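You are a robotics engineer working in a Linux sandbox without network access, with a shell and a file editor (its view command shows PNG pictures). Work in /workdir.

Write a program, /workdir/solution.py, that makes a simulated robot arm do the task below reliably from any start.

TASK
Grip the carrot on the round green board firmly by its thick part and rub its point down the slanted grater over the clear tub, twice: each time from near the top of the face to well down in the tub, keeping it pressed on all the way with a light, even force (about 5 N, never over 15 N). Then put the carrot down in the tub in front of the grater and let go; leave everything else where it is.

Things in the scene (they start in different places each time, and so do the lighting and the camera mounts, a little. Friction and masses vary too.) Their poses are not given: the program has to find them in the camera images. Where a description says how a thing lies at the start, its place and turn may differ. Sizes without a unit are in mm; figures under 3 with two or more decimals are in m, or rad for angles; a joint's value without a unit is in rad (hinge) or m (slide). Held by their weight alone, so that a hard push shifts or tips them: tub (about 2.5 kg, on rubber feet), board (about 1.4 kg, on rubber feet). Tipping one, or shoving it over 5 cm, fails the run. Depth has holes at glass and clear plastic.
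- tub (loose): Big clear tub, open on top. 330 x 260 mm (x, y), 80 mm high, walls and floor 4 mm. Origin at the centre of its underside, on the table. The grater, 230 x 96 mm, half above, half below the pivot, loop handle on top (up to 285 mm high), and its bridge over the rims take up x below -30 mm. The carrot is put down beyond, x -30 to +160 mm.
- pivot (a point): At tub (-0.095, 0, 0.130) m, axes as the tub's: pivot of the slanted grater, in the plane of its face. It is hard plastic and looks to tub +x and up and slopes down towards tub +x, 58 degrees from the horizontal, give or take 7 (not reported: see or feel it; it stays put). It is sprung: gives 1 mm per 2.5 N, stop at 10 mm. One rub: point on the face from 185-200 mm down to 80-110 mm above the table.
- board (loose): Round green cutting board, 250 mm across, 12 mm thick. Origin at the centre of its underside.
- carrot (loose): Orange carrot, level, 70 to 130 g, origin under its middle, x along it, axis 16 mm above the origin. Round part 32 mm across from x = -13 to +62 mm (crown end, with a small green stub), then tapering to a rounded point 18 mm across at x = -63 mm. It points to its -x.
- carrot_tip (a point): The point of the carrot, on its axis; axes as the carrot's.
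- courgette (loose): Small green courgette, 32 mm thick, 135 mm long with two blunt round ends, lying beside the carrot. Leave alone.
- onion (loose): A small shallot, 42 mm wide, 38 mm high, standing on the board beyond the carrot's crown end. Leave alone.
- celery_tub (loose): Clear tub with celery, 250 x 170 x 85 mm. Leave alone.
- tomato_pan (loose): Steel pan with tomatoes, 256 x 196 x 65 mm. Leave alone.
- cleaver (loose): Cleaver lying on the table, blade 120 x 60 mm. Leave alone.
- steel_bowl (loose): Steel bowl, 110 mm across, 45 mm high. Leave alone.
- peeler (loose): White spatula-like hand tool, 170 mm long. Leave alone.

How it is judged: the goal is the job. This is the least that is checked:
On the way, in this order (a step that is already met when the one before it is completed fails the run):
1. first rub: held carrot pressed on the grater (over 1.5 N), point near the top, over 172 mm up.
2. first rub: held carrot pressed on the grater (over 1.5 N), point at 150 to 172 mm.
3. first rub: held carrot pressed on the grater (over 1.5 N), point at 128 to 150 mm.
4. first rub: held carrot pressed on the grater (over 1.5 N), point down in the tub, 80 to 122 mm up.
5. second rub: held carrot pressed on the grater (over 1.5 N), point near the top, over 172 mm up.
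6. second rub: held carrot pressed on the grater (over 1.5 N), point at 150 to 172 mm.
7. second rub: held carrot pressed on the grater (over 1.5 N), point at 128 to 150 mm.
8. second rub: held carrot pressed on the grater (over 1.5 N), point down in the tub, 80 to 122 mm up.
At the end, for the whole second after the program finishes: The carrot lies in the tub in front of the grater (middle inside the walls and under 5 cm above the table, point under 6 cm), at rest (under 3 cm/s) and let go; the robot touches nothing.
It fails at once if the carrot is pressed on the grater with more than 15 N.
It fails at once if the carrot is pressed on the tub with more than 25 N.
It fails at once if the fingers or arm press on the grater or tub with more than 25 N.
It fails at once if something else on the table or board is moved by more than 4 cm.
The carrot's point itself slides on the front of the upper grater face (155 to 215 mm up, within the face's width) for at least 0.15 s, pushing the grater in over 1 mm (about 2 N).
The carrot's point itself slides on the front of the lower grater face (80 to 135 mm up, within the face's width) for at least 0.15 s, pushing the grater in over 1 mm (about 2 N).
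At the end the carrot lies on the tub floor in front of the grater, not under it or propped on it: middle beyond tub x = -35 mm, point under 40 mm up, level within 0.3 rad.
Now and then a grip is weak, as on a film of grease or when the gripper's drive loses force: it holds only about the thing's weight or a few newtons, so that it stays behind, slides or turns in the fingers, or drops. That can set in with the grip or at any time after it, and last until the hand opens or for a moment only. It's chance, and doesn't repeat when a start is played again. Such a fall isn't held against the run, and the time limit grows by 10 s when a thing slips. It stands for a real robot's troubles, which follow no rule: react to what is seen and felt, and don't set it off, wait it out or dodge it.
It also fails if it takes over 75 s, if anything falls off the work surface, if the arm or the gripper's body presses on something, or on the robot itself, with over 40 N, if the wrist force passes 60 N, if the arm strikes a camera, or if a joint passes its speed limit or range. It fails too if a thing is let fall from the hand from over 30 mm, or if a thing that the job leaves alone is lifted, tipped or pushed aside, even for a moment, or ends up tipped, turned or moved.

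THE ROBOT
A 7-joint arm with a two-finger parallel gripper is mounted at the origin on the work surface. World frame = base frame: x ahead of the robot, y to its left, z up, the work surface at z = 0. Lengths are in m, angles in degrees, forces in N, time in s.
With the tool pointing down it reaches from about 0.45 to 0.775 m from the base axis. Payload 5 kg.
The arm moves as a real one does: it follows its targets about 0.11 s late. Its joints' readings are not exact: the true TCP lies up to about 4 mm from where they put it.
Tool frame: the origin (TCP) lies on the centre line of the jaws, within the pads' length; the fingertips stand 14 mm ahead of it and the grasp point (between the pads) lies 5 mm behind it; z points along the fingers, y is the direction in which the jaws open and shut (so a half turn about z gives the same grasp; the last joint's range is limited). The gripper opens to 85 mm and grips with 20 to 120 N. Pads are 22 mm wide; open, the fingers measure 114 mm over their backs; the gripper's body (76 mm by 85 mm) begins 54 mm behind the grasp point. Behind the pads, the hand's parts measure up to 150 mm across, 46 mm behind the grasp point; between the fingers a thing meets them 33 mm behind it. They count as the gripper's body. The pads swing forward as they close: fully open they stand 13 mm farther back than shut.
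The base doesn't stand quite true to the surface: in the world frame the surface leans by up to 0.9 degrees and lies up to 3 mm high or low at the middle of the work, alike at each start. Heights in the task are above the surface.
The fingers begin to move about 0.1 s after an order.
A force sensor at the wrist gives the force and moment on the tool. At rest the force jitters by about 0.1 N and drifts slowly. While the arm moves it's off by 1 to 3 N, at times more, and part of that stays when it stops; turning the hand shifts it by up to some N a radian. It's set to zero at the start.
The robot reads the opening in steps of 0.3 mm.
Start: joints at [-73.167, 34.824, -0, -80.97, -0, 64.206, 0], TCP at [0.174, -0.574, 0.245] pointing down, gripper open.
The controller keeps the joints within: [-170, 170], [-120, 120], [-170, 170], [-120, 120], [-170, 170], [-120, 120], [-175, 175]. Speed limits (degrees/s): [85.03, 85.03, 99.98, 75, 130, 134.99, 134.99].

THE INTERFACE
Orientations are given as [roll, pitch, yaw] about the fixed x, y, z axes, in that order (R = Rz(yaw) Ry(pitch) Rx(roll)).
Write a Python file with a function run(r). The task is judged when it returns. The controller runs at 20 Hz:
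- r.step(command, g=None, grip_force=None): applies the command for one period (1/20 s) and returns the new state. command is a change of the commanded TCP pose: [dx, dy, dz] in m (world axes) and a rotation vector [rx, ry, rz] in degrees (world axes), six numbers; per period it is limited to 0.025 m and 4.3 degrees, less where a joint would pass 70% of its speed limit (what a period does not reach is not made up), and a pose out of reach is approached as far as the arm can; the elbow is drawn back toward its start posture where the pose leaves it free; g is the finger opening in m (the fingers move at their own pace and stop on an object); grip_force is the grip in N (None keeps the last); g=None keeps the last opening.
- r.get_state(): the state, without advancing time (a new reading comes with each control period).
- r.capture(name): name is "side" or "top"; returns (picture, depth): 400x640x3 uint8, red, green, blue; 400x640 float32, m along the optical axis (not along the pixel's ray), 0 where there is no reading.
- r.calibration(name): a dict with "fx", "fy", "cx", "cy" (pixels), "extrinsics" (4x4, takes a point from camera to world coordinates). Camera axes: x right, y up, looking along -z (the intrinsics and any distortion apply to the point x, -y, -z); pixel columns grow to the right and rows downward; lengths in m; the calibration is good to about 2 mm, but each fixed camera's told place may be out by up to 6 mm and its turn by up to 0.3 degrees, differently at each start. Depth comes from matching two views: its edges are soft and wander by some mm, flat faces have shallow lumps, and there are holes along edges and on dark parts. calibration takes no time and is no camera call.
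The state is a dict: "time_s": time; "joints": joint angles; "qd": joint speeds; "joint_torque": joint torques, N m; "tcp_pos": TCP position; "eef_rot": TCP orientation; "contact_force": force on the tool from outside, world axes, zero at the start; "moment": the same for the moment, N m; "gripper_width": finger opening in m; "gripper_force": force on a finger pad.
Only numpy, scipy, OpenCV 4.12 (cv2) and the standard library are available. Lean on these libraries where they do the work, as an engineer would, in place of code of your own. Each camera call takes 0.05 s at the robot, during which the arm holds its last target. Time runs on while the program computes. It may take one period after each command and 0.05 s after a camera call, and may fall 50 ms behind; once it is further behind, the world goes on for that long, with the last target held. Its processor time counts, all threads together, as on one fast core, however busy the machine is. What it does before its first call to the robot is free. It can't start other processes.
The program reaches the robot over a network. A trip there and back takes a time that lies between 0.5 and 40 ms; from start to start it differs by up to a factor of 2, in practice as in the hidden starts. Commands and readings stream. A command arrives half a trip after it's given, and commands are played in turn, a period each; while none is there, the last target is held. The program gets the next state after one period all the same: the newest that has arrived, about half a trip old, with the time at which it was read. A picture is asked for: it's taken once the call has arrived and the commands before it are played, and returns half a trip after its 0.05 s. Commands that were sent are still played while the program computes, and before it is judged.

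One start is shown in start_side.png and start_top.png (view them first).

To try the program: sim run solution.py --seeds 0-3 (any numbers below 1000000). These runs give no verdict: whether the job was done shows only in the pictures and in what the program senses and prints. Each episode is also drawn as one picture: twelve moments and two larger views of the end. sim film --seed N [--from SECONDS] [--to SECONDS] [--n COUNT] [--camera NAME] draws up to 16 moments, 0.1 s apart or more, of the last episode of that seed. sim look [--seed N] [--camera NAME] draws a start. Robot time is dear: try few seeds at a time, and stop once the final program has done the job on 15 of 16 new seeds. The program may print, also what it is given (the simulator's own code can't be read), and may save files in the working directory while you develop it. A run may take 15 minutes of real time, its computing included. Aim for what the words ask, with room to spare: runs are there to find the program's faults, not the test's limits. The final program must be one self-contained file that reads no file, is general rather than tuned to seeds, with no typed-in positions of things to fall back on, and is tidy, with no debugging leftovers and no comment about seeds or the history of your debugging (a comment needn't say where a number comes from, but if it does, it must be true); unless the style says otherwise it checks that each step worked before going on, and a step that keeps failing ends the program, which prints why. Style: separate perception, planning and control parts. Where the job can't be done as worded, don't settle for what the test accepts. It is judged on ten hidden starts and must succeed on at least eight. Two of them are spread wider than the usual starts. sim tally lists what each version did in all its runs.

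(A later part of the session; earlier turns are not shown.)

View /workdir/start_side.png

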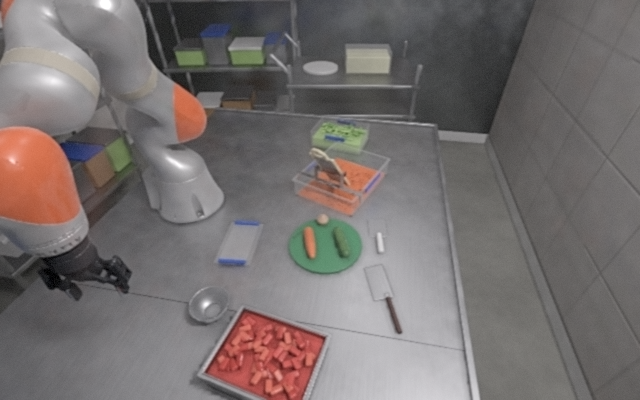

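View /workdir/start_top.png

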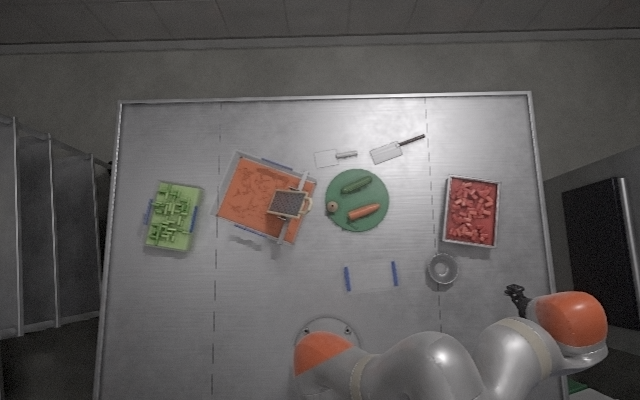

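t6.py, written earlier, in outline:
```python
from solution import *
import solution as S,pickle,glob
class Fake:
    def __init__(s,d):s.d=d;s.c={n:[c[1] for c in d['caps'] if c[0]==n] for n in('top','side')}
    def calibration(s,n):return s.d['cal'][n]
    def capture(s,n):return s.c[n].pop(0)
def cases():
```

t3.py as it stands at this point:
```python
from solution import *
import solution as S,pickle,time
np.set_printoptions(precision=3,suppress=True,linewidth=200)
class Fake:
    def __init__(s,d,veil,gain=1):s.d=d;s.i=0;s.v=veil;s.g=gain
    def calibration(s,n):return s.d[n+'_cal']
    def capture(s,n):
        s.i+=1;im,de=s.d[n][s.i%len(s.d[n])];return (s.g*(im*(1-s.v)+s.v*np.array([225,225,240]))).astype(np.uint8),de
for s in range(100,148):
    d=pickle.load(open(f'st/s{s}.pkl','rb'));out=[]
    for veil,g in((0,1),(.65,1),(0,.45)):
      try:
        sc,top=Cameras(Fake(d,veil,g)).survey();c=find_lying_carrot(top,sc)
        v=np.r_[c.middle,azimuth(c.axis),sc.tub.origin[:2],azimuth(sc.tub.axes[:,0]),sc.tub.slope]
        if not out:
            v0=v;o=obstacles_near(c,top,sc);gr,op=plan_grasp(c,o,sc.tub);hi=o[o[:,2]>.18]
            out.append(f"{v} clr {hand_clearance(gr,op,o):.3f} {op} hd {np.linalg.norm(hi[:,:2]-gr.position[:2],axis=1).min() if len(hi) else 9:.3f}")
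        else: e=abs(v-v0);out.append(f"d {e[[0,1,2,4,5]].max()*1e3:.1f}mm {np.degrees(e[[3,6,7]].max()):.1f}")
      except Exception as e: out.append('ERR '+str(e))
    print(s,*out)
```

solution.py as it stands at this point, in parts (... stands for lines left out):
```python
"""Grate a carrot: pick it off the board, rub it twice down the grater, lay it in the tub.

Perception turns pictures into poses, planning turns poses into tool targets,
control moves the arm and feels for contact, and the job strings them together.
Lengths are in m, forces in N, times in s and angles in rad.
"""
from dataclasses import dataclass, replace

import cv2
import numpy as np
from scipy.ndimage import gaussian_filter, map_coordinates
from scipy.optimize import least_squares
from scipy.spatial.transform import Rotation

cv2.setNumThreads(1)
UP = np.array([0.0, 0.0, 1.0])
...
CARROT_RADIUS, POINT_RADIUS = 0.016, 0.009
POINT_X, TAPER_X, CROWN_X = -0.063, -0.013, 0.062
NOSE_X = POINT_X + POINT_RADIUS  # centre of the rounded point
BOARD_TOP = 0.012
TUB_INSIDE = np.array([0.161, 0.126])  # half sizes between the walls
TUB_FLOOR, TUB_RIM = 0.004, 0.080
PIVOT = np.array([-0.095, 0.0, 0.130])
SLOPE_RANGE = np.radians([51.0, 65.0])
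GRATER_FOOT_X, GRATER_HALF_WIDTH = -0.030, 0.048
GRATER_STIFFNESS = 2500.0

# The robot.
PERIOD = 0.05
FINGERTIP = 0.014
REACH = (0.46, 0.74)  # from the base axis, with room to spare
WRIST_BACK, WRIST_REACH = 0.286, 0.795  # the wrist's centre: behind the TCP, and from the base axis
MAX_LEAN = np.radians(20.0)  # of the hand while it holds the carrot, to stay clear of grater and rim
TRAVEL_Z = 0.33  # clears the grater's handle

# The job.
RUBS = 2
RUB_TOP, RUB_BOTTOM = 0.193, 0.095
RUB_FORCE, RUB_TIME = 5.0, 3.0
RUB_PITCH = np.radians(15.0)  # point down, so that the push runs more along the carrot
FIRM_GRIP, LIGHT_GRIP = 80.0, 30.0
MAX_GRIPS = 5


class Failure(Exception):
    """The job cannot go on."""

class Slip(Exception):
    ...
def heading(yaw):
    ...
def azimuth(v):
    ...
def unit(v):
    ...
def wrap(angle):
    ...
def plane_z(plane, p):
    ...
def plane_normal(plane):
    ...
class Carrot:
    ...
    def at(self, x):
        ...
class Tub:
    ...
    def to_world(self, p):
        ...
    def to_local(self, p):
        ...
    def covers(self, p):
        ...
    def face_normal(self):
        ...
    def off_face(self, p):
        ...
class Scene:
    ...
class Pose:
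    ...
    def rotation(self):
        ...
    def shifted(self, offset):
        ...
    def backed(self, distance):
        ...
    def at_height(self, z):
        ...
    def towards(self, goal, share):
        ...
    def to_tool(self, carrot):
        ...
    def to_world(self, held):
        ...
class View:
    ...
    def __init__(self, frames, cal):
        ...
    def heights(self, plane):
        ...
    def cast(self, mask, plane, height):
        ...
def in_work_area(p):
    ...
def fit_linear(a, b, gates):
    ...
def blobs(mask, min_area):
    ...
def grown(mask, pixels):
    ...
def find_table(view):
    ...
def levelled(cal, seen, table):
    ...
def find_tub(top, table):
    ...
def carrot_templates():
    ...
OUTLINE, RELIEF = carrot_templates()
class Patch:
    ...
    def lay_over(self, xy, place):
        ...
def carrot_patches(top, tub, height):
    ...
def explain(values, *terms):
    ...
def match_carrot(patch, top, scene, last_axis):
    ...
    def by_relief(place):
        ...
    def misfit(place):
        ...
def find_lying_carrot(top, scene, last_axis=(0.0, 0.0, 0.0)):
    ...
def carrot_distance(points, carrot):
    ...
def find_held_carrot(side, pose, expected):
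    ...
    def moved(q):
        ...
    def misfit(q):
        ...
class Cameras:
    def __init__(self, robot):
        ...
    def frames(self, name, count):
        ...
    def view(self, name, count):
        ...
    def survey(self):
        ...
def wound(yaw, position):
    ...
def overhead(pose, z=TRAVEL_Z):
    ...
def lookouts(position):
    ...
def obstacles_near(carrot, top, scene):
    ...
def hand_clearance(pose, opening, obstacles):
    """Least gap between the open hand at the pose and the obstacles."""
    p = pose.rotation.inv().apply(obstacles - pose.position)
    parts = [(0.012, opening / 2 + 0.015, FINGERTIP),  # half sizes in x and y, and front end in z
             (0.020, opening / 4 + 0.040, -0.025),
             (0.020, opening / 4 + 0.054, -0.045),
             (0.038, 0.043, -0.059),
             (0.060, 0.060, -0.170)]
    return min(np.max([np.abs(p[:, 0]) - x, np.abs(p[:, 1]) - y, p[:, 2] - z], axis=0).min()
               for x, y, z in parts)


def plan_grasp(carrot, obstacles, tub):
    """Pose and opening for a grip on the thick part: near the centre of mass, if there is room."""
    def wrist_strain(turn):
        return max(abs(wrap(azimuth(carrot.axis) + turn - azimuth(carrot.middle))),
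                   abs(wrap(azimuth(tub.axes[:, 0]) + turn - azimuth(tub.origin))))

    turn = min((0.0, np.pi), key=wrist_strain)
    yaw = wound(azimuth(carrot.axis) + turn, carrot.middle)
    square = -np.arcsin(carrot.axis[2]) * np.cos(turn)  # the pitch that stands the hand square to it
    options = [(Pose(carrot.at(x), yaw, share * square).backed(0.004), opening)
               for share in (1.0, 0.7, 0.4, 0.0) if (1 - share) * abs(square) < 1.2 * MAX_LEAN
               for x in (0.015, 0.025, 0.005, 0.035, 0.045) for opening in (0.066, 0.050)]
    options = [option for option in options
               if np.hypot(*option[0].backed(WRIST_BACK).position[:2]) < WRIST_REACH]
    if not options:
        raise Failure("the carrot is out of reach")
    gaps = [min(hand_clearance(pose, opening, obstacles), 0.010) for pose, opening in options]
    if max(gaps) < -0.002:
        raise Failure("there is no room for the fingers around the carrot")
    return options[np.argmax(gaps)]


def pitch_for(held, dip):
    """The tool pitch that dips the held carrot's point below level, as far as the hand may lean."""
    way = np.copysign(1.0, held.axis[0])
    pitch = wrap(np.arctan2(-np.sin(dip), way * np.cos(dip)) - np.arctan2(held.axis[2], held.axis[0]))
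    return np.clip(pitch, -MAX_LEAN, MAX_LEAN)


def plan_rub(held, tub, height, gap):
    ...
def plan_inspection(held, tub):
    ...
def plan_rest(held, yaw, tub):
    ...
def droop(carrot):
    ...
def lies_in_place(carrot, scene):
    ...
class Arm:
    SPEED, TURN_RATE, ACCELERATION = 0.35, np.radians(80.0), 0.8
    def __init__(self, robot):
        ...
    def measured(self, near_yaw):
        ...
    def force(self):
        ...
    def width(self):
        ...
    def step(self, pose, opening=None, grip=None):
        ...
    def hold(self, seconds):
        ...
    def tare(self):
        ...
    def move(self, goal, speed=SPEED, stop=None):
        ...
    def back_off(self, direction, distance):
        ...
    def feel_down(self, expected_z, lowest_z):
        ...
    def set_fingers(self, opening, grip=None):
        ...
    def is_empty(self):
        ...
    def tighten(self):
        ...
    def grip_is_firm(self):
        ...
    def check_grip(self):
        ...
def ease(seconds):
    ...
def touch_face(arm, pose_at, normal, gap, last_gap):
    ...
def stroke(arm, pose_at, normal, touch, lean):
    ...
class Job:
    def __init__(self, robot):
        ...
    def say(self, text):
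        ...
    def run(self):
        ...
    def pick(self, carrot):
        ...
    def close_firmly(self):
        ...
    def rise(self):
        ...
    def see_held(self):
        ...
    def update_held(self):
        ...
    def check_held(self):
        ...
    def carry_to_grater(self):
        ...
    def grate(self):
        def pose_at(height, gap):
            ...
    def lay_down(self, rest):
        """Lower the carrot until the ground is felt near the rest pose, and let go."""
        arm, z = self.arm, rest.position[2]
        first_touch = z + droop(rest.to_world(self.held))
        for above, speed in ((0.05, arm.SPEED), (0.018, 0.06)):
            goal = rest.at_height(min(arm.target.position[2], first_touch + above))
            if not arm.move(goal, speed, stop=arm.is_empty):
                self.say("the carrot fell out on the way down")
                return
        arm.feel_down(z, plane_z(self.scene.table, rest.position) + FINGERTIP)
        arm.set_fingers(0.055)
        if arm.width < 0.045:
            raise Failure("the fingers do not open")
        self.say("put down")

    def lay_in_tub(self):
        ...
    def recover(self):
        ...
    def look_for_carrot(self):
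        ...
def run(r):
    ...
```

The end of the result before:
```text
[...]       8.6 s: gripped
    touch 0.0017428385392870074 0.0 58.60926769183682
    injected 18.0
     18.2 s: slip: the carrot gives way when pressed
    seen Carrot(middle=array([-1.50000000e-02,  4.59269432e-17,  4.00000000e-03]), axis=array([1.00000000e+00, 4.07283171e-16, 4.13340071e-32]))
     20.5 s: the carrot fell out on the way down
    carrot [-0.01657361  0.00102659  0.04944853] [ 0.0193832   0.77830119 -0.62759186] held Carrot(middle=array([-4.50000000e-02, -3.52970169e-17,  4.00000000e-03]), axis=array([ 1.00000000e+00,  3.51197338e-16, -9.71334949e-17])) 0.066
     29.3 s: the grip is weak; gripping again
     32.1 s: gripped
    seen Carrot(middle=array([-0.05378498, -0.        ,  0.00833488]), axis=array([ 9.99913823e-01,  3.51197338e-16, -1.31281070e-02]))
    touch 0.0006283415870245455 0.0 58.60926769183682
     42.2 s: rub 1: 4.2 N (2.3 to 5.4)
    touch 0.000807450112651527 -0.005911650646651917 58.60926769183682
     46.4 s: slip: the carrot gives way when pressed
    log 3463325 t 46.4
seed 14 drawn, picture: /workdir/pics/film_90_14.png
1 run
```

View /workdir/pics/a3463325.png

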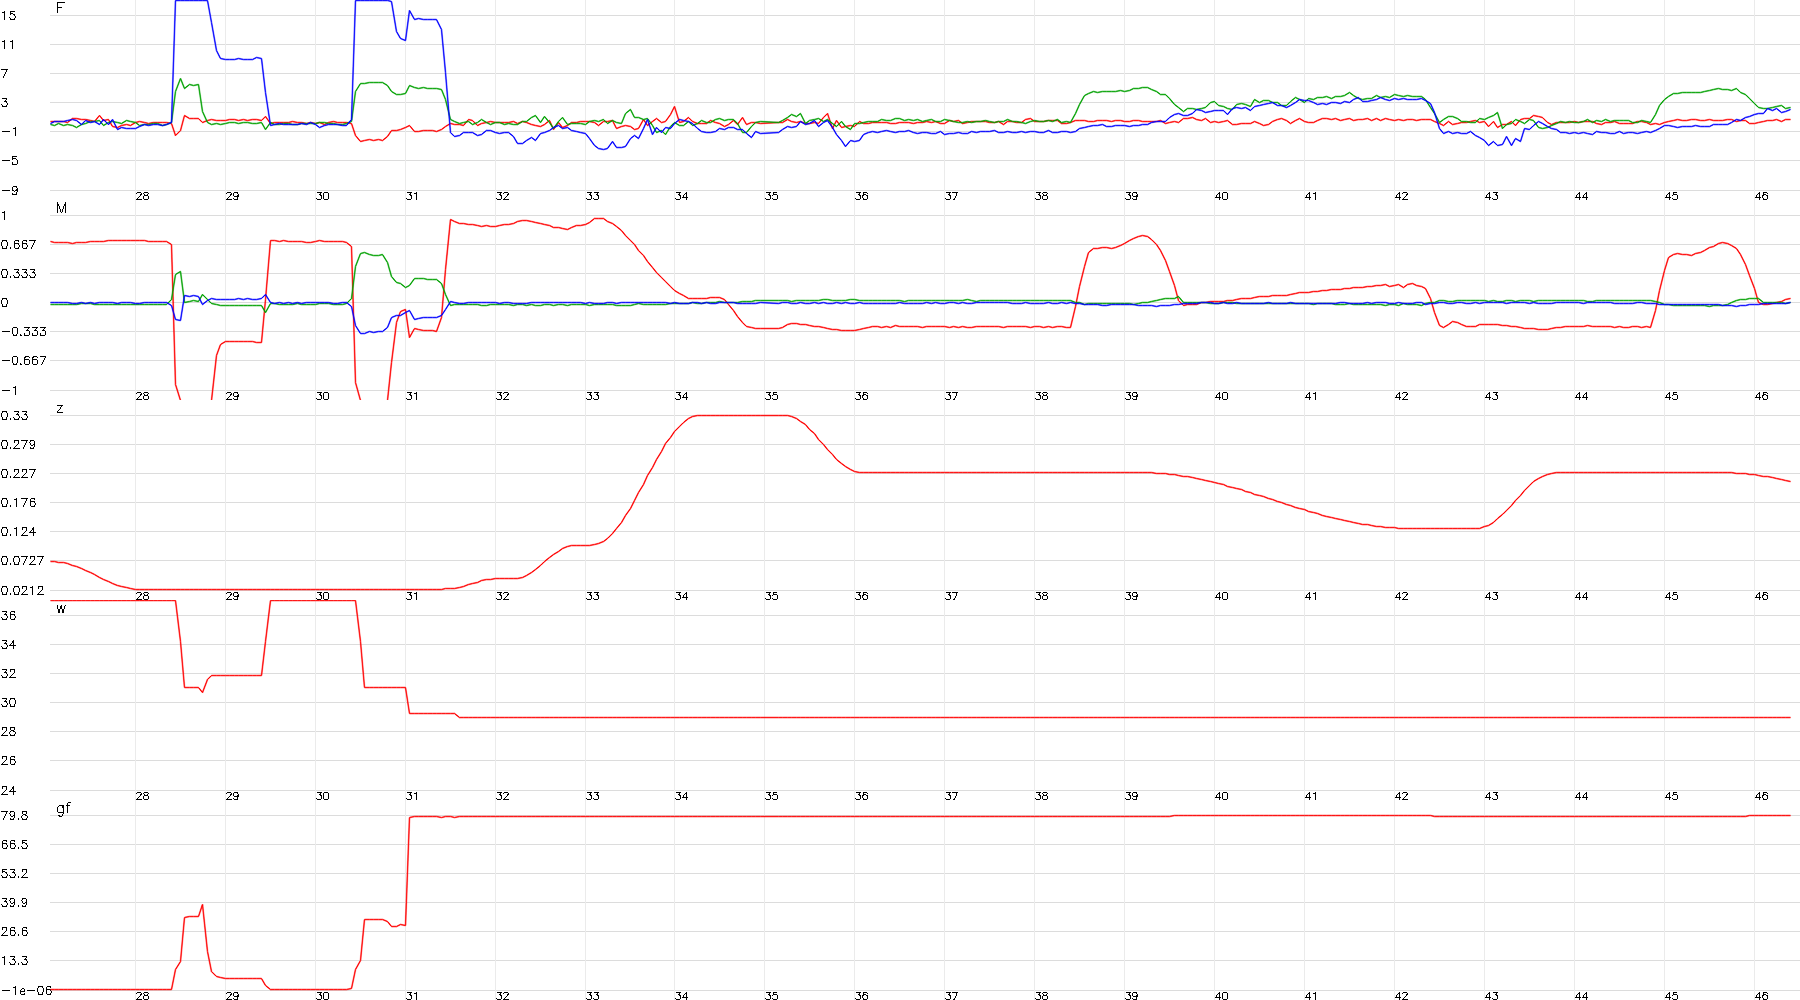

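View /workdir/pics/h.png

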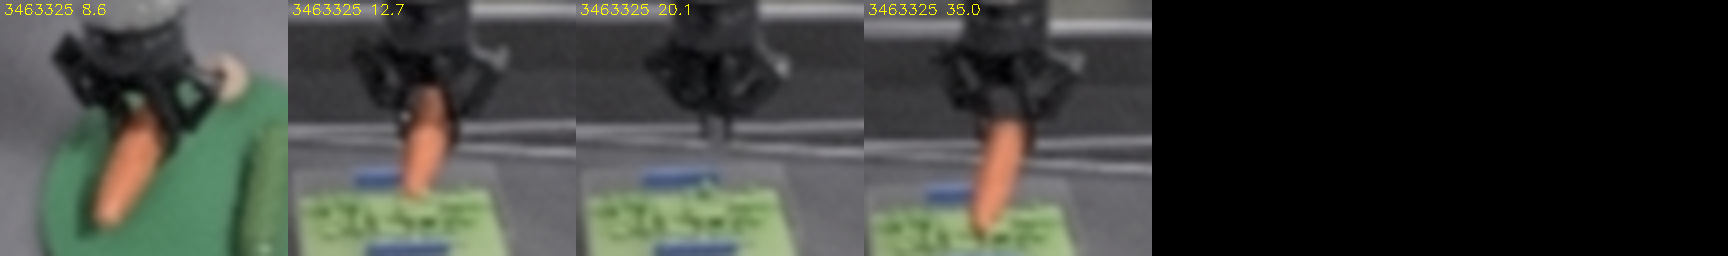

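```bash
cd /workdir; cat > t8.py <<'E'
from t6 import *
for f,sc,top,top0,rgb in cases():
    c=find_lying_carrot(top,sc)
    if c is None or c.axis[2]==0: continue
    o=obstacles_near(c,top,sc);print(f,sc.tub.to_local(c.middle),c.axis[2].round(2))
    for x in(.005,.015,.025,.035):
        g=Pose(c.at(x),azimuth(c.axis),-np.arcsin(c.axis[2])).backed(.004)
        p=g.rotation.inv().apply(o-g.position);d=np.max([abs(p[:,0])-.012,abs(p[:,1])-.048,p[:,2]-.014],0);i=d.argmin()
        print('  ',x,round(hand_clearance(g,.066,o),4),round(d[i],4),p[i],sc.tub.to_local(o[i]),round(sc.tub.off_face(o[i]),3),'floor',round(sc.tub.to_local(g.position)[2]-.004-.014*np.cos(g.pitch)-.011*abs(np.sin(g.pitch)),4))
E
python3 t8.py
```

```text
data/L3285176.pkl [0.003 0.009 0.045] -0.52
   0.005 0.0119 0.0119 [-0.023  0.056  0.026] [-0.026 -0.045  0.036] 0.002 floor 0.0246
   0.015 0.0151 0.0151 [-0.021 -0.016  0.029] [-0.014  0.026  0.027] 0.006 floor 0.0194
   0.025 0.0157 0.0157 [-0.023  0.017  0.03 ] [-0.009 -0.007  0.022] 0.008 floor 0.0143
   0.035 0.0207 0.0207 [-0.033  0.017  0.03 ] [-0.009 -0.007  0.022] 0.008 floor 0.0091
data/L3318679.pkl [ 0.001 -0.004  0.042] -0.42
   0.005 0.0136 0.0136 [-0.017  0.02   0.028] [-0.019 -0.025  0.026] 0.016 floor 0.0227
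   0.015 0.0147 0.0147 [-0.027  0.02   0.028] [-0.019 -0.025  0.026] 0.016 floor 0.0185
   0.025 0.0247 0.0247 [-0.037  0.02   0.028] [-0.019 -0.025  0.026] 0.016 floor 0.0143
   0.035 0.0347 0.0347 [-0.047  0.02   0.028] [-0.019 -0.025  0.026] 0.016 floor 0.0101
data/L3412344.pkl [ 0.029 -0.005  0.032] -0.36
   0.005 0.0298 0.0298 [-0.042  0.013  0.025] [-0.013 -0.018  0.026] 0.001 floor 0.0134
   0.015 0.0398 0.0398 [-0.052  0.013  0.025] [-0.013 -0.018  0.026] 0.001 floor 0.0099
   0.025 0.0426 0.0498 [-0.062  0.013  0.025] [-0.013 -0.018  0.026] 0.001 floor 0.0064
   0.035 0.0327 0.0584 [ 0.07  -0.106 -0.087] [0.161 0.1   0.08 ] 0.17 floor 0.0029
data/L3463325.pkl [-0.017  0.001  0.049] -0.63
   0.005 0.007 0.007 [-0.001  0.024  0.021] [-0.022 -0.024  0.034] 0.012 floor 0.0277
   0.015 0.007 0.007 [-0.011  0.024  0.021] [-0.022 -0.024  0.034] 0.012 floor 0.0214
   0.025 0.0084 0.0084 [-0.009  0.026  0.022] [-0.013 -0.024  0.025] 0.015 floor 0.0152
   0.035 0.0084 0.0084 [-0.019  0.026  0.022] [-0.013 -0.024  0.025] 0.015 floor 0.009
```

```bash
cd /workdir; python3 - <<'E'
s=open('solution.py').read()
def rep(a,b):
    global s
    assert s.count(a)==1,a
    s=s.replace(a,b)
def cut(a,b,new=''):
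    global s
    i=s.index(a);j=s.index(b,i);s=s[:i]+new+s[j:]
cut('    options = [(Pose(carrot.at(x), yaw, share','def pitch_for','''    pitches = [share * square for share in (1.0, 0.7, 0.4, 0.0) if (1 - share) * abs(square) < 1.2 * MAX_LEAN]
    ground = carrot.middle[2] - CARROT_RADIUS - droop(carrot)
    options = []
    for pitch, x, opening in product(pitches, GRIP_X + np.array([0, 0.01, -0.01, 0.02]), (0.066, 0.050)):
        pose = Pose(carrot.at(x), yaw, pitch).backed(0.004)
        fingertips = pose.position[2] - FINGERTIP * np.cos(pitch) - PAD_HALF_WIDTH * abs(np.sin(pitch))
        if fingertips < ground + 0.004 or np.hypot(*pose.backed(WRIST_BACK).position[:2]) > WRIST_REACH:
            continue
        gap = hand_clearance(pose, opening, obstacles)
        if gap > -0.002:
            options.append((min(gap, 0.010) - 0.3 * abs(x - GRIP_X), pose, opening))
    if not options:
        raise Failure("the carrot is out of reach, or there is no room for the fingers around it")
    return max(options, key=lambda option: option[0])[1:]


''')
rep("from dataclasses import dataclass, replace\n","from dataclasses import dataclass, replace\nfrom itertools import product\n")
rep("FINGERTIP = 0.014\n","FINGERTIP, PAD_HALF_WIDTH = 0.014, 0.011\n")
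rep("(0.012, opening / 2 + 0.015, FINGERTIP)","(PAD_HALF_WIDTH, opening / 2 + 0.015, FINGERTIP)")
rep("FIRM_GRIP, LIGHT_GRIP","GRIP_X = 0.015  # on the carrot's thick part, near its centre of mass\nFIRM_GRIP, LIGHT_GRIP")
rep('"""Pose and opening for a grip on the thick part: near the centre of mass, if there is room."""','"""Pose and opening for a grip on the thick part that leaves the hand room."""')
rep('self.say("the carrot fell out on the way down")','self.say("the carrot has fallen out")')
open('solution.py','w').write(s)
E
python3 t3.py | grep -c ERR; python3 t3.py | grep -c " 0.066 "
cat solution.py inject.py logger.py > x3.py; sim run x3.py --seeds 14 | grep -v drawn; cat solution.py
```

```text
0
48
seed 14: ran (58.83 s, 0.16 s of it while the program computed)
  peaks (forces smoothed over 0.04 s; joint_speed as a share of its limit): {'wrist_N': 5.08, 'joint_speed': 0.5}
  printed:
    inject (10.5, 0.0325, 0.15)
      8.6 s: gripped
    injected 18.0
     18.2 s: slip: the carrot gives way when pressed
     20.5 s: the carrot has fallen out
     29.9 s: gripped
     39.9 s: rub 1: 4.5 N (3.7 to 5.2)
     46.3 s: rub 2: 5.0 N (3.8 to 6.1)
     52.8 s: put down
     57.1 s: done: the carrot lies in the tub
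    log 3463325 t 57.45
1 run
"""Grate a carrot: pick it off the board, rub it twice down the grater, lay it in the tub.

Perception turns pictures into poses, planning turns poses into tool targets,
control moves the arm and feels for contact, and the job strings them together.
Lengths are in m, forces in N, times in s and angles in rad.
"""
from dataclasses import dataclass, replace
from itertools import product

import cv2
import numpy as np
from scipy.ndimage import gaussian_filter, map_coordinates
from scipy.optimize import least_squares
from scipy.spatial.transform import Rotation

cv2.setNumThreads(1)

UP = np.array([0.0, 0.0, 1.0])

# The things, each in its own frame.
CARROT_RADIUS, POINT_RADIUS = 0.016, 0.009
POINT_X, TAPER_X, CROWN_X = -0.063, -0.013, 0.062
NOSE_X = POINT_X + POINT_RADIUS  # centre of the rounded point
BOARD_TOP = 0.012
TUB_INSIDE = np.array([0.161, 0.126])  # half sizes between the walls
TUB_FLOOR, TUB_RIM = 0.004, 0.080
PIVOT = np.array([-0.095, 0.0, 0.130])
SLOPE_RANGE = np.radians([51.0, 65.0])
GRATER_FOOT_X, GRATER_HALF_WIDTH = -0.030, 0.048
GRATER_STIFFNESS = 2500.0

# The robot.
PERIOD = 0.05
FINGERTIP, PAD_HALF_WIDTH = 0.014, 0.011
REACH = (0.46, 0.74)  # from the base axis, with room to spare
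WRIST_BACK, WRIST_REACH = 0.286, 0.795  # the wrist's centre: behind the TCP, and from the base axis
MAX_LEAN = np.radians(20.0)  # of the hand while it holds the carrot, to stay clear of grater and rim
TRAVEL_Z = 0.33  # clears the grater's handle

# The job.
RUBS = 2
RUB_TOP, RUB_BOTTOM = 0.193, 0.095
RUB_FORCE, RUB_TIME = 5.0, 3.0
RUB_PITCH = np.radians(15.0)  # point down, so that the push runs more along the carrot
GRIP_X = 0.015  # on the carrot's thick part, near its centre of mass
FIRM_GRIP, LIGHT_GRIP = 80.0, 30.0
MAX_GRIPS = 5


class Failure(Exception):
    """The job cannot go on."""


class Slip(Exception):
    """The carrot is not held as it should be."""


def heading(yaw):
    return np.array([np.cos(yaw), np.sin(yaw), 0.0])


def azimuth(v):
    return np.arctan2(v[1], v[0])


def unit(v):
    return v / np.linalg.norm(v)


def wrap(angle):
    return (angle + np.pi) % (2 * np.pi) - np.pi


def plane_z(plane, p):
    """Height under p of the plane (a, b, c): z = a x + b y + c."""
    return plane[0] * p[..., 0] + plane[1] * p[..., 1] + plane[2]


def plane_normal(plane):
    return unit(np.array([-plane[0], -plane[1], 1.0]))


@dataclass
class Carrot:
    middle: np.ndarray  # on the axis, at carrot x = 0
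    axis: np.ndarray    # from the point towards the crown

    def at(self, x):
        return self.middle + x * self.axis


@dataclass
class Tub:
    origin: np.ndarray
    axes: np.ndarray    # columns: the tub's x, y, z in the world
    slope: float = 0.0  # of the grater's face

    def to_world(self, p):
        return self.origin + self.axes @ p

    def to_local(self, p):
        return (p - self.origin) @ self.axes

    def covers(self, p):
        return np.all(np.abs(self.to_local(p)[..., :2]) < TUB_INSIDE, axis=-1)

    @property
    def face_normal(self):
        return self.axes @ [np.sin(self.slope), 0.0, np.cos(self.slope)]

    def off_face(self, p):
        return (p - self.to_world(PIVOT)) @ self.face_normal


@dataclass
class Scene:
    table: np.ndarray  # plane
    tub: Tub


@dataclass
class Pose:
    """A tool pose with the jaws' line level; the yaw is not wrapped, as the last joint cannot be."""
    position: np.ndarray
    yaw: float
    pitch: float = 0.0

    @property
    def rotation(self):
        return Rotation.from_euler("xyz", [np.pi, self.pitch, self.yaw])

    def shifted(self, offset):
        return replace(self, position=self.position + offset)

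    def backed(self, distance):
        return self.shifted(self.rotation.apply([0.0, 0.0, -distance]))

    def at_height(self, z):
        return self.shifted((z - self.position[2]) * UP)

    def towards(self, goal, share):
        return Pose(self.position + share * (goal.position - self.position),
                    self.yaw + share * (goal.yaw - self.yaw),
                    self.pitch + share * (goal.pitch - self.pitch))

    def to_tool(self, carrot):
        back = self.rotation.inv()
        return Carrot(back.apply(carrot.middle - self.position), back.apply(carrot.axis))

    def to_world(self, held):
        return Carrot(self.position + self.rotation.apply(held.middle), self.rotation.apply(held.axis))


# ------------------------------------------------------------------ perception

class View:
    """Frames of one camera, averaged: a world point and colour classes for each pixel."""

    def __init__(self, frames, cal):
        rgb = sum(f[0].astype(np.float32) for f in frames) / (255.0 * len(frames))
        count = sum((f[1] > 0).astype(np.float32) for f in frames)
        depth = sum(f[1] for f in frames) / np.where(count > 0, count, np.nan)
        pose = np.asarray(cal["extrinsics"], np.float32)
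        u = (np.arange(depth.shape[1], dtype=np.float32) - cal["cx"]) / cal["fx"]
        v = (np.arange(depth.shape[0], dtype=np.float32) - cal["cy"]) / cal["fy"]
        self.eye = pose[:3, 3]
        self.rays = u[None, :, None] * pose[:3, 0] - v[:, None, None] * pose[:3, 1] - pose[:3, 2]
        self.points = self.eye + self.rays * depth[..., None]
        self.near_table = in_work_area(self.points) & (np.abs(self.points[..., 2]) < 0.03)
        # Colour as differences, balanced on the grey table: glare adds white, which drops out of them.
        grey = np.median(rgb[::4, ::4][self.near_table[::4, ::4]], axis=0)
        red, green, blue = cv2.split(rgb * (grey.mean() / grey))
        self.red_excess = red - green
        self.redness = self.red_excess / (red + green + 0.01)
        self.orange = (self.red_excess > 0.035) & (green - blue > 0.2 * self.red_excess)
        self.grey = np.abs(self.red_excess) < 0.03

    def heights(self, plane):
        return self.points[..., 2] - plane_z(plane, self.points)

    def cast(self, mask, plane, height):
        """x and y where the rays of the masked pixels meet a level above the plane."""
        rays, normal = self.rays[mask], plane_normal(plane)
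        reach = (plane[2] + height - self.eye @ normal) / (rays @ normal)
        return (self.eye + rays * reach[:, None])[:, :2]


def in_work_area(p):
    return (p[..., 0] > 0.2) & (np.hypot(p[..., 0], p[..., 1]) < 0.95)


def fit_linear(a, b, gates):
    """Least squares for a @ c = b, dropping the rows outside each gate in turn."""
    c = np.linalg.lstsq(a, b, rcond=None)[0]
    for gate in gates:
        keep = np.abs(a @ c - b) < gate
        c = np.linalg.lstsq(a[keep], b[keep], rcond=None)[0]
    return c


def blobs(mask, min_area):
    """The connected parts of a mask, largest first."""
    _, labels, stats, _ = cv2.connectedComponentsWithStats(mask.astype(np.uint8))
    areas = stats[1:, cv2.CC_STAT_AREA]
    return [labels == i + 1 for i in np.argsort(-areas) if areas[i] >= min_area]


def grown(mask, pixels):
    return cv2.dilate(mask.astype(np.uint8), np.ones((2 * pixels + 1,) * 2, np.uint8)) > 0


def find_table(view):
    p = view.points[::3, ::3]
    p = p[(view.grey & view.near_table)[::3, ::3]].astype(float)
    if len(p) < 500:
        raise Failure("the table is not seen")
    return fit_linear(np.c_[p[:, :2], np.ones(len(p))], p[:, 2], (0.012, 0.006, 0.004))


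def levelled(cal, seen, table):
    """The calibration, corrected so that the plane this camera saw falls on the table."""
    middle = np.mean(REACH) * heading(0.0)
    turn = Rotation.from_rotvec(np.cross(plane_normal(seen), plane_normal(table))).as_matrix()
    fix = np.eye(4)
    fix[:3, :3] = turn
    fix[:3, 3] = middle + plane_z(table, middle) * UP - turn @ (middle + plane_z(seen, middle) * UP)
    return {**cal, "extrinsics": fix @ cal["extrinsics"]}


def find_tub(top, table):
    """The tub from its orange floor, with +x away from the grater, and the grater's slope."""
    height = top.heights(table)
    floor = top.orange & ~(np.abs(height) > 0.02)  # keeps the depth holes behind the clear walls
    floor = cv2.morphologyEx(floor.astype(np.uint8), cv2.MORPH_OPEN, np.ones((5, 5), np.uint8)) > 0
    for blob in blobs(grown(floor, 5), 2000):  # grown to join the parts that the bridge divides
        centre, size, angle = cv2.minAreaRect(top.cast(blob & floor, table, TUB_FLOOR).astype(np.float32))
        if np.abs(np.sort(size)[::-1] - 2 * TUB_INSIDE).max() < 0.035:
            break
    else:
        raise Failure("the tub is not seen")
    z = plane_normal(table)
    y = unit(np.cross(z, heading(np.radians(angle if size[0] > size[1] else angle + 90))))
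    tub = Tub(np.array([*centre, plane_z(table, np.array(centre))]), np.column_stack([np.cross(y, z), y, z]))

    face = tub.to_local(top.points[(height > 0.07) & (height < 0.21)])
    face = face[(np.abs(face[:, 0]) < 0.2) & (np.abs(face[:, 1]) < 0.03)]
    if len(face) < 60:
        raise Failure("the grater is not seen")
    if np.median(face[:, 0]) > 0:
        tub.axes[:, :2] *= -1
        face[:, :2] *= -1
    run_per_rise, _ = fit_linear(np.c_[face[:, 2], np.ones(len(face))], face[:, 0], (0.015, 0.006))
    tub.slope = float(np.clip(np.arctan2(1.0, -run_per_rise), *SLOPE_RANGE))
    return tub


def carrot_templates():
    """Outline and relief of a lying carrot on a 1 mm grid, blurred like the top camera's pictures."""
    x, y = np.meshgrid(np.arange(-100, 101) * 1e-3, np.arange(-50, 51) * 1e-3, indexing="ij")
    radius = np.where(x < NOSE_X, np.sqrt(np.maximum(POINT_RADIUS ** 2 - (x - NOSE_X) ** 2, 0.0)),
                      np.interp(x, [NOSE_X, TAPER_X], [POINT_RADIUS, CARROT_RADIUS]))
    outline = (np.abs(y) < radius) & (x <= CROWN_X)
    relief = outline * (CARROT_RADIUS + np.sqrt(np.maximum(radius ** 2 - y ** 2, 0.0)))
    return gaussian_filter(outline.astype(float), 4), gaussian_filter(relief, 4)


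OUTLINE, RELIEF = carrot_templates()


@dataclass
class Patch:
    """A raised orange patch in the top view that may be the carrot."""
    centre: np.ndarray
    yaw: float           # of its long side, either way round
    shortening: float    # under 1 if it slopes
    pixels: np.ndarray   # with a margin around it

    def lay_over(self, xy, place):
        """For a carrot at place (x, y, yaw): distance along it, outline and relief at the points xy."""
        d, (c, s, _) = xy - place[:2], heading(place[2])
        along = d @ [c, s]
        grid = [along / self.shortening * 1e3 + 100, d @ [-s, c] * 1e3 + 50]
        return along, map_coordinates(OUTLINE, grid, order=1), map_coordinates(RELIEF, grid, order=1)


def carrot_patches(top, tub, height):
    """The patches of a carrot's size that the arm does not cut off."""
    local = tub.to_local(top.points)
    grater = ((tub.off_face(top.points) < 0.012) & (local[..., 0] > -0.2) & (height > 0.012)
              & (np.abs(local[..., 1]) < GRATER_HALF_WIDTH + 0.012))
    low = (height < 0.13) & in_work_area(top.points) & ~grater
    for blob in blobs(top.orange & low & (height > 0.020), 90):
        xy = top.points[blob][:, :2]
        centre, size, angle = cv2.minAreaRect(xy.astype(np.float32))
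        yaw = np.radians(angle if size[0] > size[1] else angle + 90)
        shortening = 1 / np.hypot(1, np.polyfit(xy @ heading(yaw)[:2], height[blob], 1)[0])
        if (0.085 < max(size) / shortening < 0.17 and min(size) < 0.06
                and not np.any(height[grown(blob, 2)] > 0.3)):
            yield Patch(np.array(centre), yaw, shortening, grown(blob, 4) & low)


def explain(values, *terms):
    """Fit the values with the terms and a constant: the terms' weights and what is left over."""
    basis = np.column_stack([*terms, np.ones(len(values))])
    weights = np.linalg.lstsq(basis, values, rcond=None)[0]
    return weights[:-1], basis @ weights - values


def match_carrot(patch, top, scene, last_axis):
    """The carrot that the patch shows, or None if it is something else.

    It is matched by colour, except on the tub's orange floor, where only its relief shows.
    If both ends fit about equally well, it is taken to lie as it last did.
    """
    points = top.points[patch.pixels].astype(float)
    height = points[:, 2] - plane_z(scene.table, points)
    in_tub = scene.tub.covers(np.array([*patch.centre, 0.0]))
    level = TUB_FLOOR if in_tub else BOARD_TOP if np.percentile(height, 25) > BOARD_TOP / 2 else 0.0
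    redness = top.redness[patch.pixels]
    at_axis_height = top.cast(patch.pixels, scene.table, level + CARROT_RADIUS)

    def by_relief(place):
        along, outline, relief = patch.lay_over(points[:, :2], place)
        return explain(height - relief, outline, outline * along)

    def misfit(place):
        if in_tub:
            return by_relief(place)[1] / height.std()
        return explain(redness, patch.lay_over(at_axis_height, place)[1])[1] / redness.std()

    fits = [least_squares(misfit, [*patch.centre, patch.yaw + turn], x_scale=[1, 1, 20],
                          loss="soft_l1", f_scale=0.4, max_nfev=15) for turn in (0.0, np.pi)]
    best = min(fits, key=lambda fit: fit.cost * (1.0 - 0.12 * heading(fit.x[2]) @ last_axis))
    if np.sqrt(np.mean(best.fun ** 2)) > 0.6:
        return None
    middle = np.array([*best.x[:2], plane_z(scene.table, best.x) + level + CARROT_RADIUS])
    lift, tilt = by_relief(best.x)[0]
    if lift > 0.008:  # propped on something
        lift -= CARROT_RADIUS * (np.hypot(1, tilt) - 1)  # a sloping carrot's top is higher over its axis
        return Carrot(middle + lift * UP, unit(heading(best.x[2]) + tilt * UP))
    return Carrot(middle, heading(best.x[2]))


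def find_lying_carrot(top, scene, last_axis=(0.0, 0.0, 0.0)):
    """The carrot wherever it lies, or None if the top camera does not see it."""
    patches = carrot_patches(top, scene.tub, top.heights(scene.table))
    return next(filter(None, (match_carrot(patch, top, scene, last_axis) for patch in patches)), None)


def carrot_distance(points, carrot):
    """Signed distance of points from the carrot's skin."""
    d = points - carrot.middle
    x = d @ carrot.axis
    across = np.linalg.norm(d - x[:, None] * carrot.axis, axis=1)
    side = across - np.interp(x, [NOSE_X, TAPER_X], [POINT_RADIUS, CARROT_RADIUS])
    return np.where(x < NOSE_X, np.hypot(x - NOSE_X, across) - POINT_RADIUS, np.maximum(side, x - CROWN_X))


def find_held_carrot(side, pose, expected):
    """The carrot in the tool frame, or None. Between the pads it can only slide and turn about y."""
< truncated lines 378-498 >
...0]), tub.origin)
    pose = Pose(np.zeros(3), yaw, pitch_for(held, RUB_PITCH))
    carrot = pose.to_world(held)
    above_pivot = height + (NOSE_X - POINT_X) * carrot.axis[2] - PIVOT[2]
    ahead = (POINT_RADIUS + gap - above_pivot * np.cos(tub.slope)) / np.sin(tub.slope)
    return pose.shifted(tub.to_world(PIVOT + [ahead, 0.0, above_pivot]) - carrot.at(NOSE_X))


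def plan_inspection(held, tub):
    """A pose in front of the grater, high enough for the side camera to see the carrot over it."""
    pose = plan_rub(held, tub, RUB_TOP, 0.06)
    return replace(overhead(pose), pitch=pose.pitch)


def plan_rest(held, yaw, tub):
    """The tool pose that lays the carrot on the tub's floor, in front of the grater and in reach."""
    pose = Pose(np.zeros(3), yaw, pitch_for(held, 0.0))
    spots = [tub.to_world(np.array([x, y, TUB_FLOOR + CARROT_RADIUS]))
             for x, y in ((0.055, 0.0), (0.045, 0.025), (0.045, -0.025))]
    spot = min(spots, key=lambda p: abs(np.clip(np.hypot(*p[:2]), *REACH) - np.hypot(*p[:2])))
    return pose.shifted(spot - pose.to_world(held).middle)


def droop(carrot):
    """How much lower the carrot reaches than it would if it were level."""
    ends = [carrot.at(NOSE_X)[2] - POINT_RADIUS,
            carrot.at(CROWN_X)[2] - CARROT_RADIUS * np.hypot(*carrot.axis[:2])]
    return max(carrot.middle[2] - CARROT_RADIUS - min(ends), 0.0)


def lies_in_place(carrot, scene):
    local = scene.tub.to_local(carrot.middle)
    return (scene.tub.covers(carrot.middle) and local[0] > GRATER_FOOT_X
            and local[2] < TUB_FLOOR + CARROT_RADIUS + 0.005)


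# --------------------------------------------------------------------- control

class Arm:
    SPEED, TURN_RATE, ACCELERATION = 0.35, np.radians(80.0), 0.8

    def __init__(self, robot):
        self.robot = robot
        self.state = robot.get_state()
        self.target = self.measured(azimuth(self.state["tcp_pos"]))
        self.zero = np.zeros(3)
        self.least_grip = 0.0  # since the fingers were last tightened

    def measured(self, near_yaw):
        _, pitch, yaw = np.radians(self.state["eef_rot"])
        return Pose(np.array(self.state["tcp_pos"]), near_yaw + wrap(yaw - near_yaw), pitch)

    @property
    def force(self):
        return self.state["contact_force"] - self.zero

    @property
    def width(self):
        return self.state["gripper_width"]

    def step(self, pose, opening=None, grip=None):
        turn = (pose.rotation * self.target.rotation.inv()).as_rotvec(degrees=True)
        self.state = self.robot.step(np.r_[pose.position - self.target.position, turn],
                                     g=opening, grip_force=grip)
        self.target = pose
        self.least_grip = min(self.least_grip, self.state["gripper_force"])

    def hold(self, seconds):
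        for _ in range(round(seconds / PERIOD)):
            self.step(self.target)

    def tare(self):
        readings = []
        for _ in range(4):
            self.hold(PERIOD)
            readings.append(self.state["contact_force"])
        self.zero = np.mean(readings, axis=0)

    def move(self, goal, speed=SPEED, stop=None):
        """Go straight to the goal and settle. False if stop() came true on the way."""
        for _ in range(4):
            start = self.target
            length = np.linalg.norm(goal.position - start.position)
            angle = np.hypot(goal.yaw - start.yaw, goal.pitch - start.pitch)
            seconds = max(np.pi / 2 * max(length / speed, angle / self.TURN_RATE),
                          np.pi * np.sqrt(length / (2 * self.ACCELERATION)), 2 * PERIOD)
            for share in np.r_[ease(seconds), np.ones(4)]:
                self.step(start.towards(goal, share))
                if stop and stop():
                    self.back_off(UP, 0.002)
                    return False
            now = self.measured(goal.yaw)
            if np.linalg.norm(now.position - goal.position) < 0.0015 and abs(now.yaw - goal.yaw) < 0.02:
                return True
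            self.hold(0.2)  # a joint's speed limit cut the move short: go on from where the arm stops
            self.target = self.measured(goal.yaw)
            speed *= 0.6
        raise Failure(f"the arm does not reach {np.round(goal.position, 3)}")

    def back_off(self, direction, distance):
        """Take back the lead that the target has over the arm, and a little more."""
        lead = (self.state["tcp_pos"] - self.target.position) @ direction
        self.step(self.target.shifted(direction * (lead + distance)))
        self.hold(0.2)

    def feel_down(self, expected_z, lowest_z):
        """Go down until something is felt, the slower the nearer to where the hard ground is expected."""
        self.tare()
        while self.target.position[2] > lowest_z:
            speed = np.interp(self.target.position[2] - expected_z,
                              [0.003, 0.006, 0.018, 0.030], [0.003, 0.006, 0.006, 0.020])
            self.step(self.target.shifted(-speed * PERIOD * UP))
            if self.force[2] > 1.0 + 120.0 * speed:  # the sensor is less true at speed
                self.back_off(UP, 0.0)
                return

    def set_fingers(self, opening, grip=None):
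        """Order an opening and wait for the fingers to stop."""
        self.step(self.target, opening, grip)
        self.hold(0.2)
        for _ in range(30):
            before = self.width
            self.hold(0.1)
            if abs(self.width - before) < 0.0005:
                return

    def is_empty(self):
        return not POINT_RADIUS < self.width < 2.5 * CARROT_RADIUS

    def tighten(self):
        self.step(self.target, grip=FIRM_GRIP)
        self.hold(0.25)
        self.least_grip = self.state["gripper_force"]

    def grip_is_firm(self):
        return self.least_grip > 0.75 * FIRM_GRIP

    def check_grip(self):
        if not 0.026 < self.width < 0.036:
            raise Slip(f"the fingers are {self.width * 1e3:.0f} mm apart")
        if not self.grip_is_firm():
            raise Slip(f"the grip fell to {self.least_grip:.0f} N")


def ease(seconds):
    """Shares of a smooth move from 0 to 1, one for each period."""
    steps = int(np.ceil(seconds / PERIOD))
    return (1 - np.cos(np.pi * np.arange(1, steps + 1) / steps)) / 2


def touch_face(arm, pose_at, normal, gap, last_gap):
    """Close the gap until the point meets the face; return the gap at which it just touches."""
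    arm.tare()
    while gap > last_gap:
        gap -= 0.010 * PERIOD
        arm.step(pose_at(RUB_TOP, gap))
        arm.check_grip()
        press = arm.force @ normal
        if press > 2.0:
            lead = (arm.state["tcp_pos"] - arm.target.position) @ normal
            return gap + lead + press / GRATER_STIFFNESS
    raise Slip("the point does not meet the grater where it should")


def stroke(arm, pose_at, normal, touch, lean):
    """Press on, then slide down the face under force control.

    lean is how much the gap must change over the stroke, for the face's true slope differs from
    the one seen. Returns the forces felt and the lean that this stroke took.
    """
    first = gap = touch - RUB_FORCE / GRATER_STIFFNESS
    arm.step(pose_at(RUB_TOP, gap))
    arm.hold(0.2)
    forces = []
    shares = np.r_[np.zeros(6), ease(RUB_TIME), np.ones(4)]
    for share, advance in zip(shares, np.diff(shares, prepend=0.0)):
        gap += lean * advance
        arm.step(pose_at(RUB_TOP + share * (RUB_BOTTOM - RUB_TOP), gap))
        arm.check_grip()
        forces.append(arm.force @ normal)
        too_deep = (forces[-1] - RUB_FORCE) / GRATER_STIFFNESS
        gap += 0.14 * too_deep
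        lean += 10.0 * too_deep * advance
        if forces[-1] > 11.0:
            arm.back_off(normal, 0.003)
            raise Slip("the point caught on the grater")
        if max(forces[-2:]) < 2.0 or first - gap > 0.0015 + 0.006 * share:
            raise Slip("the carrot gives way when pressed")
    return np.array(forces), gap - first


# --------------------------------------------------------------------- the job

class Job:
    def __init__(self, robot):
        self.arm, self.cameras = Arm(robot), Cameras(robot)
        self.scene, self.top = self.cameras.survey()
        self.tub = self.scene.tub
        self.grasp = None  # the tool pose at which the carrot was last gripped
        self.grasp_was_level = True
        self.held = None  # the carrot in the tool frame
        self.rubs = 0

    def say(self, text):
        print(f"{self.arm.state['time_s']:5.1f} s: {text}")

    def run(self):
        carrot = find_lying_carrot(self.top, self.scene)
        if carrot is None:
            raise Failure("the carrot is not seen")
        for _ in range(MAX_GRIPS):
            try:
                self.pick(carrot)
                self.carry_to_grater()
                self.grate()
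                self.lay_in_tub()
            except Slip as slip:
                self.say(f"slip: {slip}")
                self.recover()
            carrot = self.look_for_carrot()
            if self.rubs == RUBS and lies_in_place(carrot, self.scene):
                self.say("done: the carrot lies in the tub")
                return
        raise Failure(f"the job is not done after {MAX_GRIPS} grips")

    def pick(self, carrot):
        arm = self.arm
        self.grasp, opening = plan_grasp(carrot, obstacles_near(carrot, self.top, self.scene), self.tub)
        self.held = self.grasp.to_tool(carrot)
        self.grasp_was_level = abs(carrot.axis[2]) < 0.01
        arm.step(arm.target, opening)
        arm.move(overhead(self.grasp))
        arm.move(self.grasp.shifted(0.05 * UP))
        arm.tare()
        if not arm.move(self.grasp, speed=0.08, stop=lambda: np.linalg.norm(arm.force) > 8.0):
            raise Slip("the fingers met something on the way down")
        if not self.close_firmly():
            self.say("the grip is weak; gripping again")
            arm.set_fingers(opening)
            arm.move(self.grasp)
            self.close_firmly()
        arm.check_grip()
        arm.move(self.grasp.shifted(0.02 * UP), speed=0.05)
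        arm.check_grip()
        hidden = self.tub.covers(carrot.middle)  # from the side camera, by the grater
        if self.grasp_was_level and not hidden:
            self.check_held()
        self.say("gripped")

    def close_firmly(self):
        """Close lightly, and ease the carrot off the ground before tightening: the pads swing down."""
        arm = self.arm
        arm.set_fingers(0.0, LIGHT_GRIP)
        arm.move(self.grasp.shifted(0.001 * UP))
        arm.tighten()
        return arm.grip_is_firm()

    def rise(self):
        """Go up to travel height, straight up at first if the way leans."""
        arm, high = self.arm, overhead(self.arm.target)
        leans = np.linalg.norm((high.position - arm.target.position)[:2]) > 0.005 or arm.target.pitch
        if leans and arm.target.position[2] < 0.1:
            arm.move(arm.target.at_height(0.1))
        arm.move(high)

    def see_held(self):
        return find_held_carrot(self.cameras.view("side", 2), self.arm.target, self.held)

    def update_held(self):
        self.held = self.see_held() or self.held

    def check_held(self):
        seen = self.see_held()
        if seen is None:
            self.say("the carrot is felt in the hand but not seen; going on by touch")
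            return
        turn = np.degrees(np.arccos(np.clip(seen.axis @ self.held.axis, -1, 1)))
        shift = np.linalg.norm(seen.middle - self.held.middle)
        if turn > 12 or shift > 0.018:
            raise Slip(f"the carrot has turned {turn:.0f} degrees and moved {shift * 1e3:.0f} mm in the hand")

    def carry_to_grater(self):
        arm = self.arm
        self.rise()
        arm.check_grip()
        arm.move(plan_inspection(self.held, self.tub))
        arm.check_grip()
        if self.grasp_was_level:
            self.check_held()
        else:
            self.update_held()  # a propped carrot shifts as it is gripped

    def grate(self):
        def pose_at(height, gap):
            return plan_rub(self.held, self.tub, height, gap)

        arm, normal = self.arm, self.tub.face_normal
        touch, lean, leeway = 0.0, 0.0, 0.016
        while self.rubs < RUBS:
            arm.move(pose_at(RUB_TOP, touch + leeway + 0.004))
            touch = touch_face(arm, pose_at, normal, touch + leeway + 0.004, touch - leeway)
            forces, lean = stroke(arm, pose_at, normal, touch, lean)
            self.rubs += 1
            self.say(f"rub {self.rubs}: {forces.mean():.1f} N ({forces.min():.1f} to {forces.max():.1f})")
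            arm.move(pose_at(RUB_BOTTOM, touch + lean + 0.012))
            leeway = 0.003  # the face has now been felt

    def lay_down(self, rest):
        """Lower the carrot until the ground is felt near the rest pose, and let go."""
        arm, z = self.arm, rest.position[2]
        first_touch = z + droop(rest.to_world(self.held))
        for above, speed in ((0.05, arm.SPEED), (0.018, 0.06)):
            goal = rest.at_height(min(arm.target.position[2], first_touch + above))
            if not arm.move(goal, speed, stop=arm.is_empty):
                self.say("the carrot has fallen out")
                return
        arm.feel_down(z, plane_z(self.scene.table, rest.position) + FINGERTIP)
        arm.set_fingers(0.055)
        if arm.width < 0.045:
            raise Failure("the fingers do not open")
        self.say("put down")

    def lay_in_tub(self):
        self.lay_down(plan_rest(self.held, self.arm.target.yaw, self.tub))

    def recover(self):
        """Put down whatever is still in the hand, so that it can be gripped afresh."""
        arm = self.arm
        if arm.is_empty():
            return
        position = arm.target.position
        if np.linalg.norm((position - self.grasp.position)[:2]) < 0.002:  # still over where it lay
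            if position[2] > self.grasp.position[2] + 0.05:
                self.update_held()
            self.lay_down(self.grasp)
            return
        if position[2] < TRAVEL_Z - 0.01:  # at the grater
            arm.move(arm.target.shifted(0.025 * self.tub.face_normal))
        arm.move(plan_inspection(self.held, self.tub))
        self.update_held()
        self.lay_in_tub()

    def look_for_carrot(self):
        """Take the empty hand up and aside, and find where the carrot lies."""
        arm = self.arm
        last = arm.target.to_world(self.held)
        self.rise()
        for position in lookouts(last.middle):
            arm.move(Pose(position, arm.target.yaw + azimuth(position) - azimuth(arm.target.position)))
            self.top = self.cameras.view("top", 4)
            carrot = find_lying_carrot(self.top, self.scene, last.axis)
            if carrot is not None:
                return carrot
        raise Failure("the carrot is not seen any more")


def run(r):
    try:
        Job(r).run()
    except Failure as failure:
        print(f"stopped: {failure}")
```

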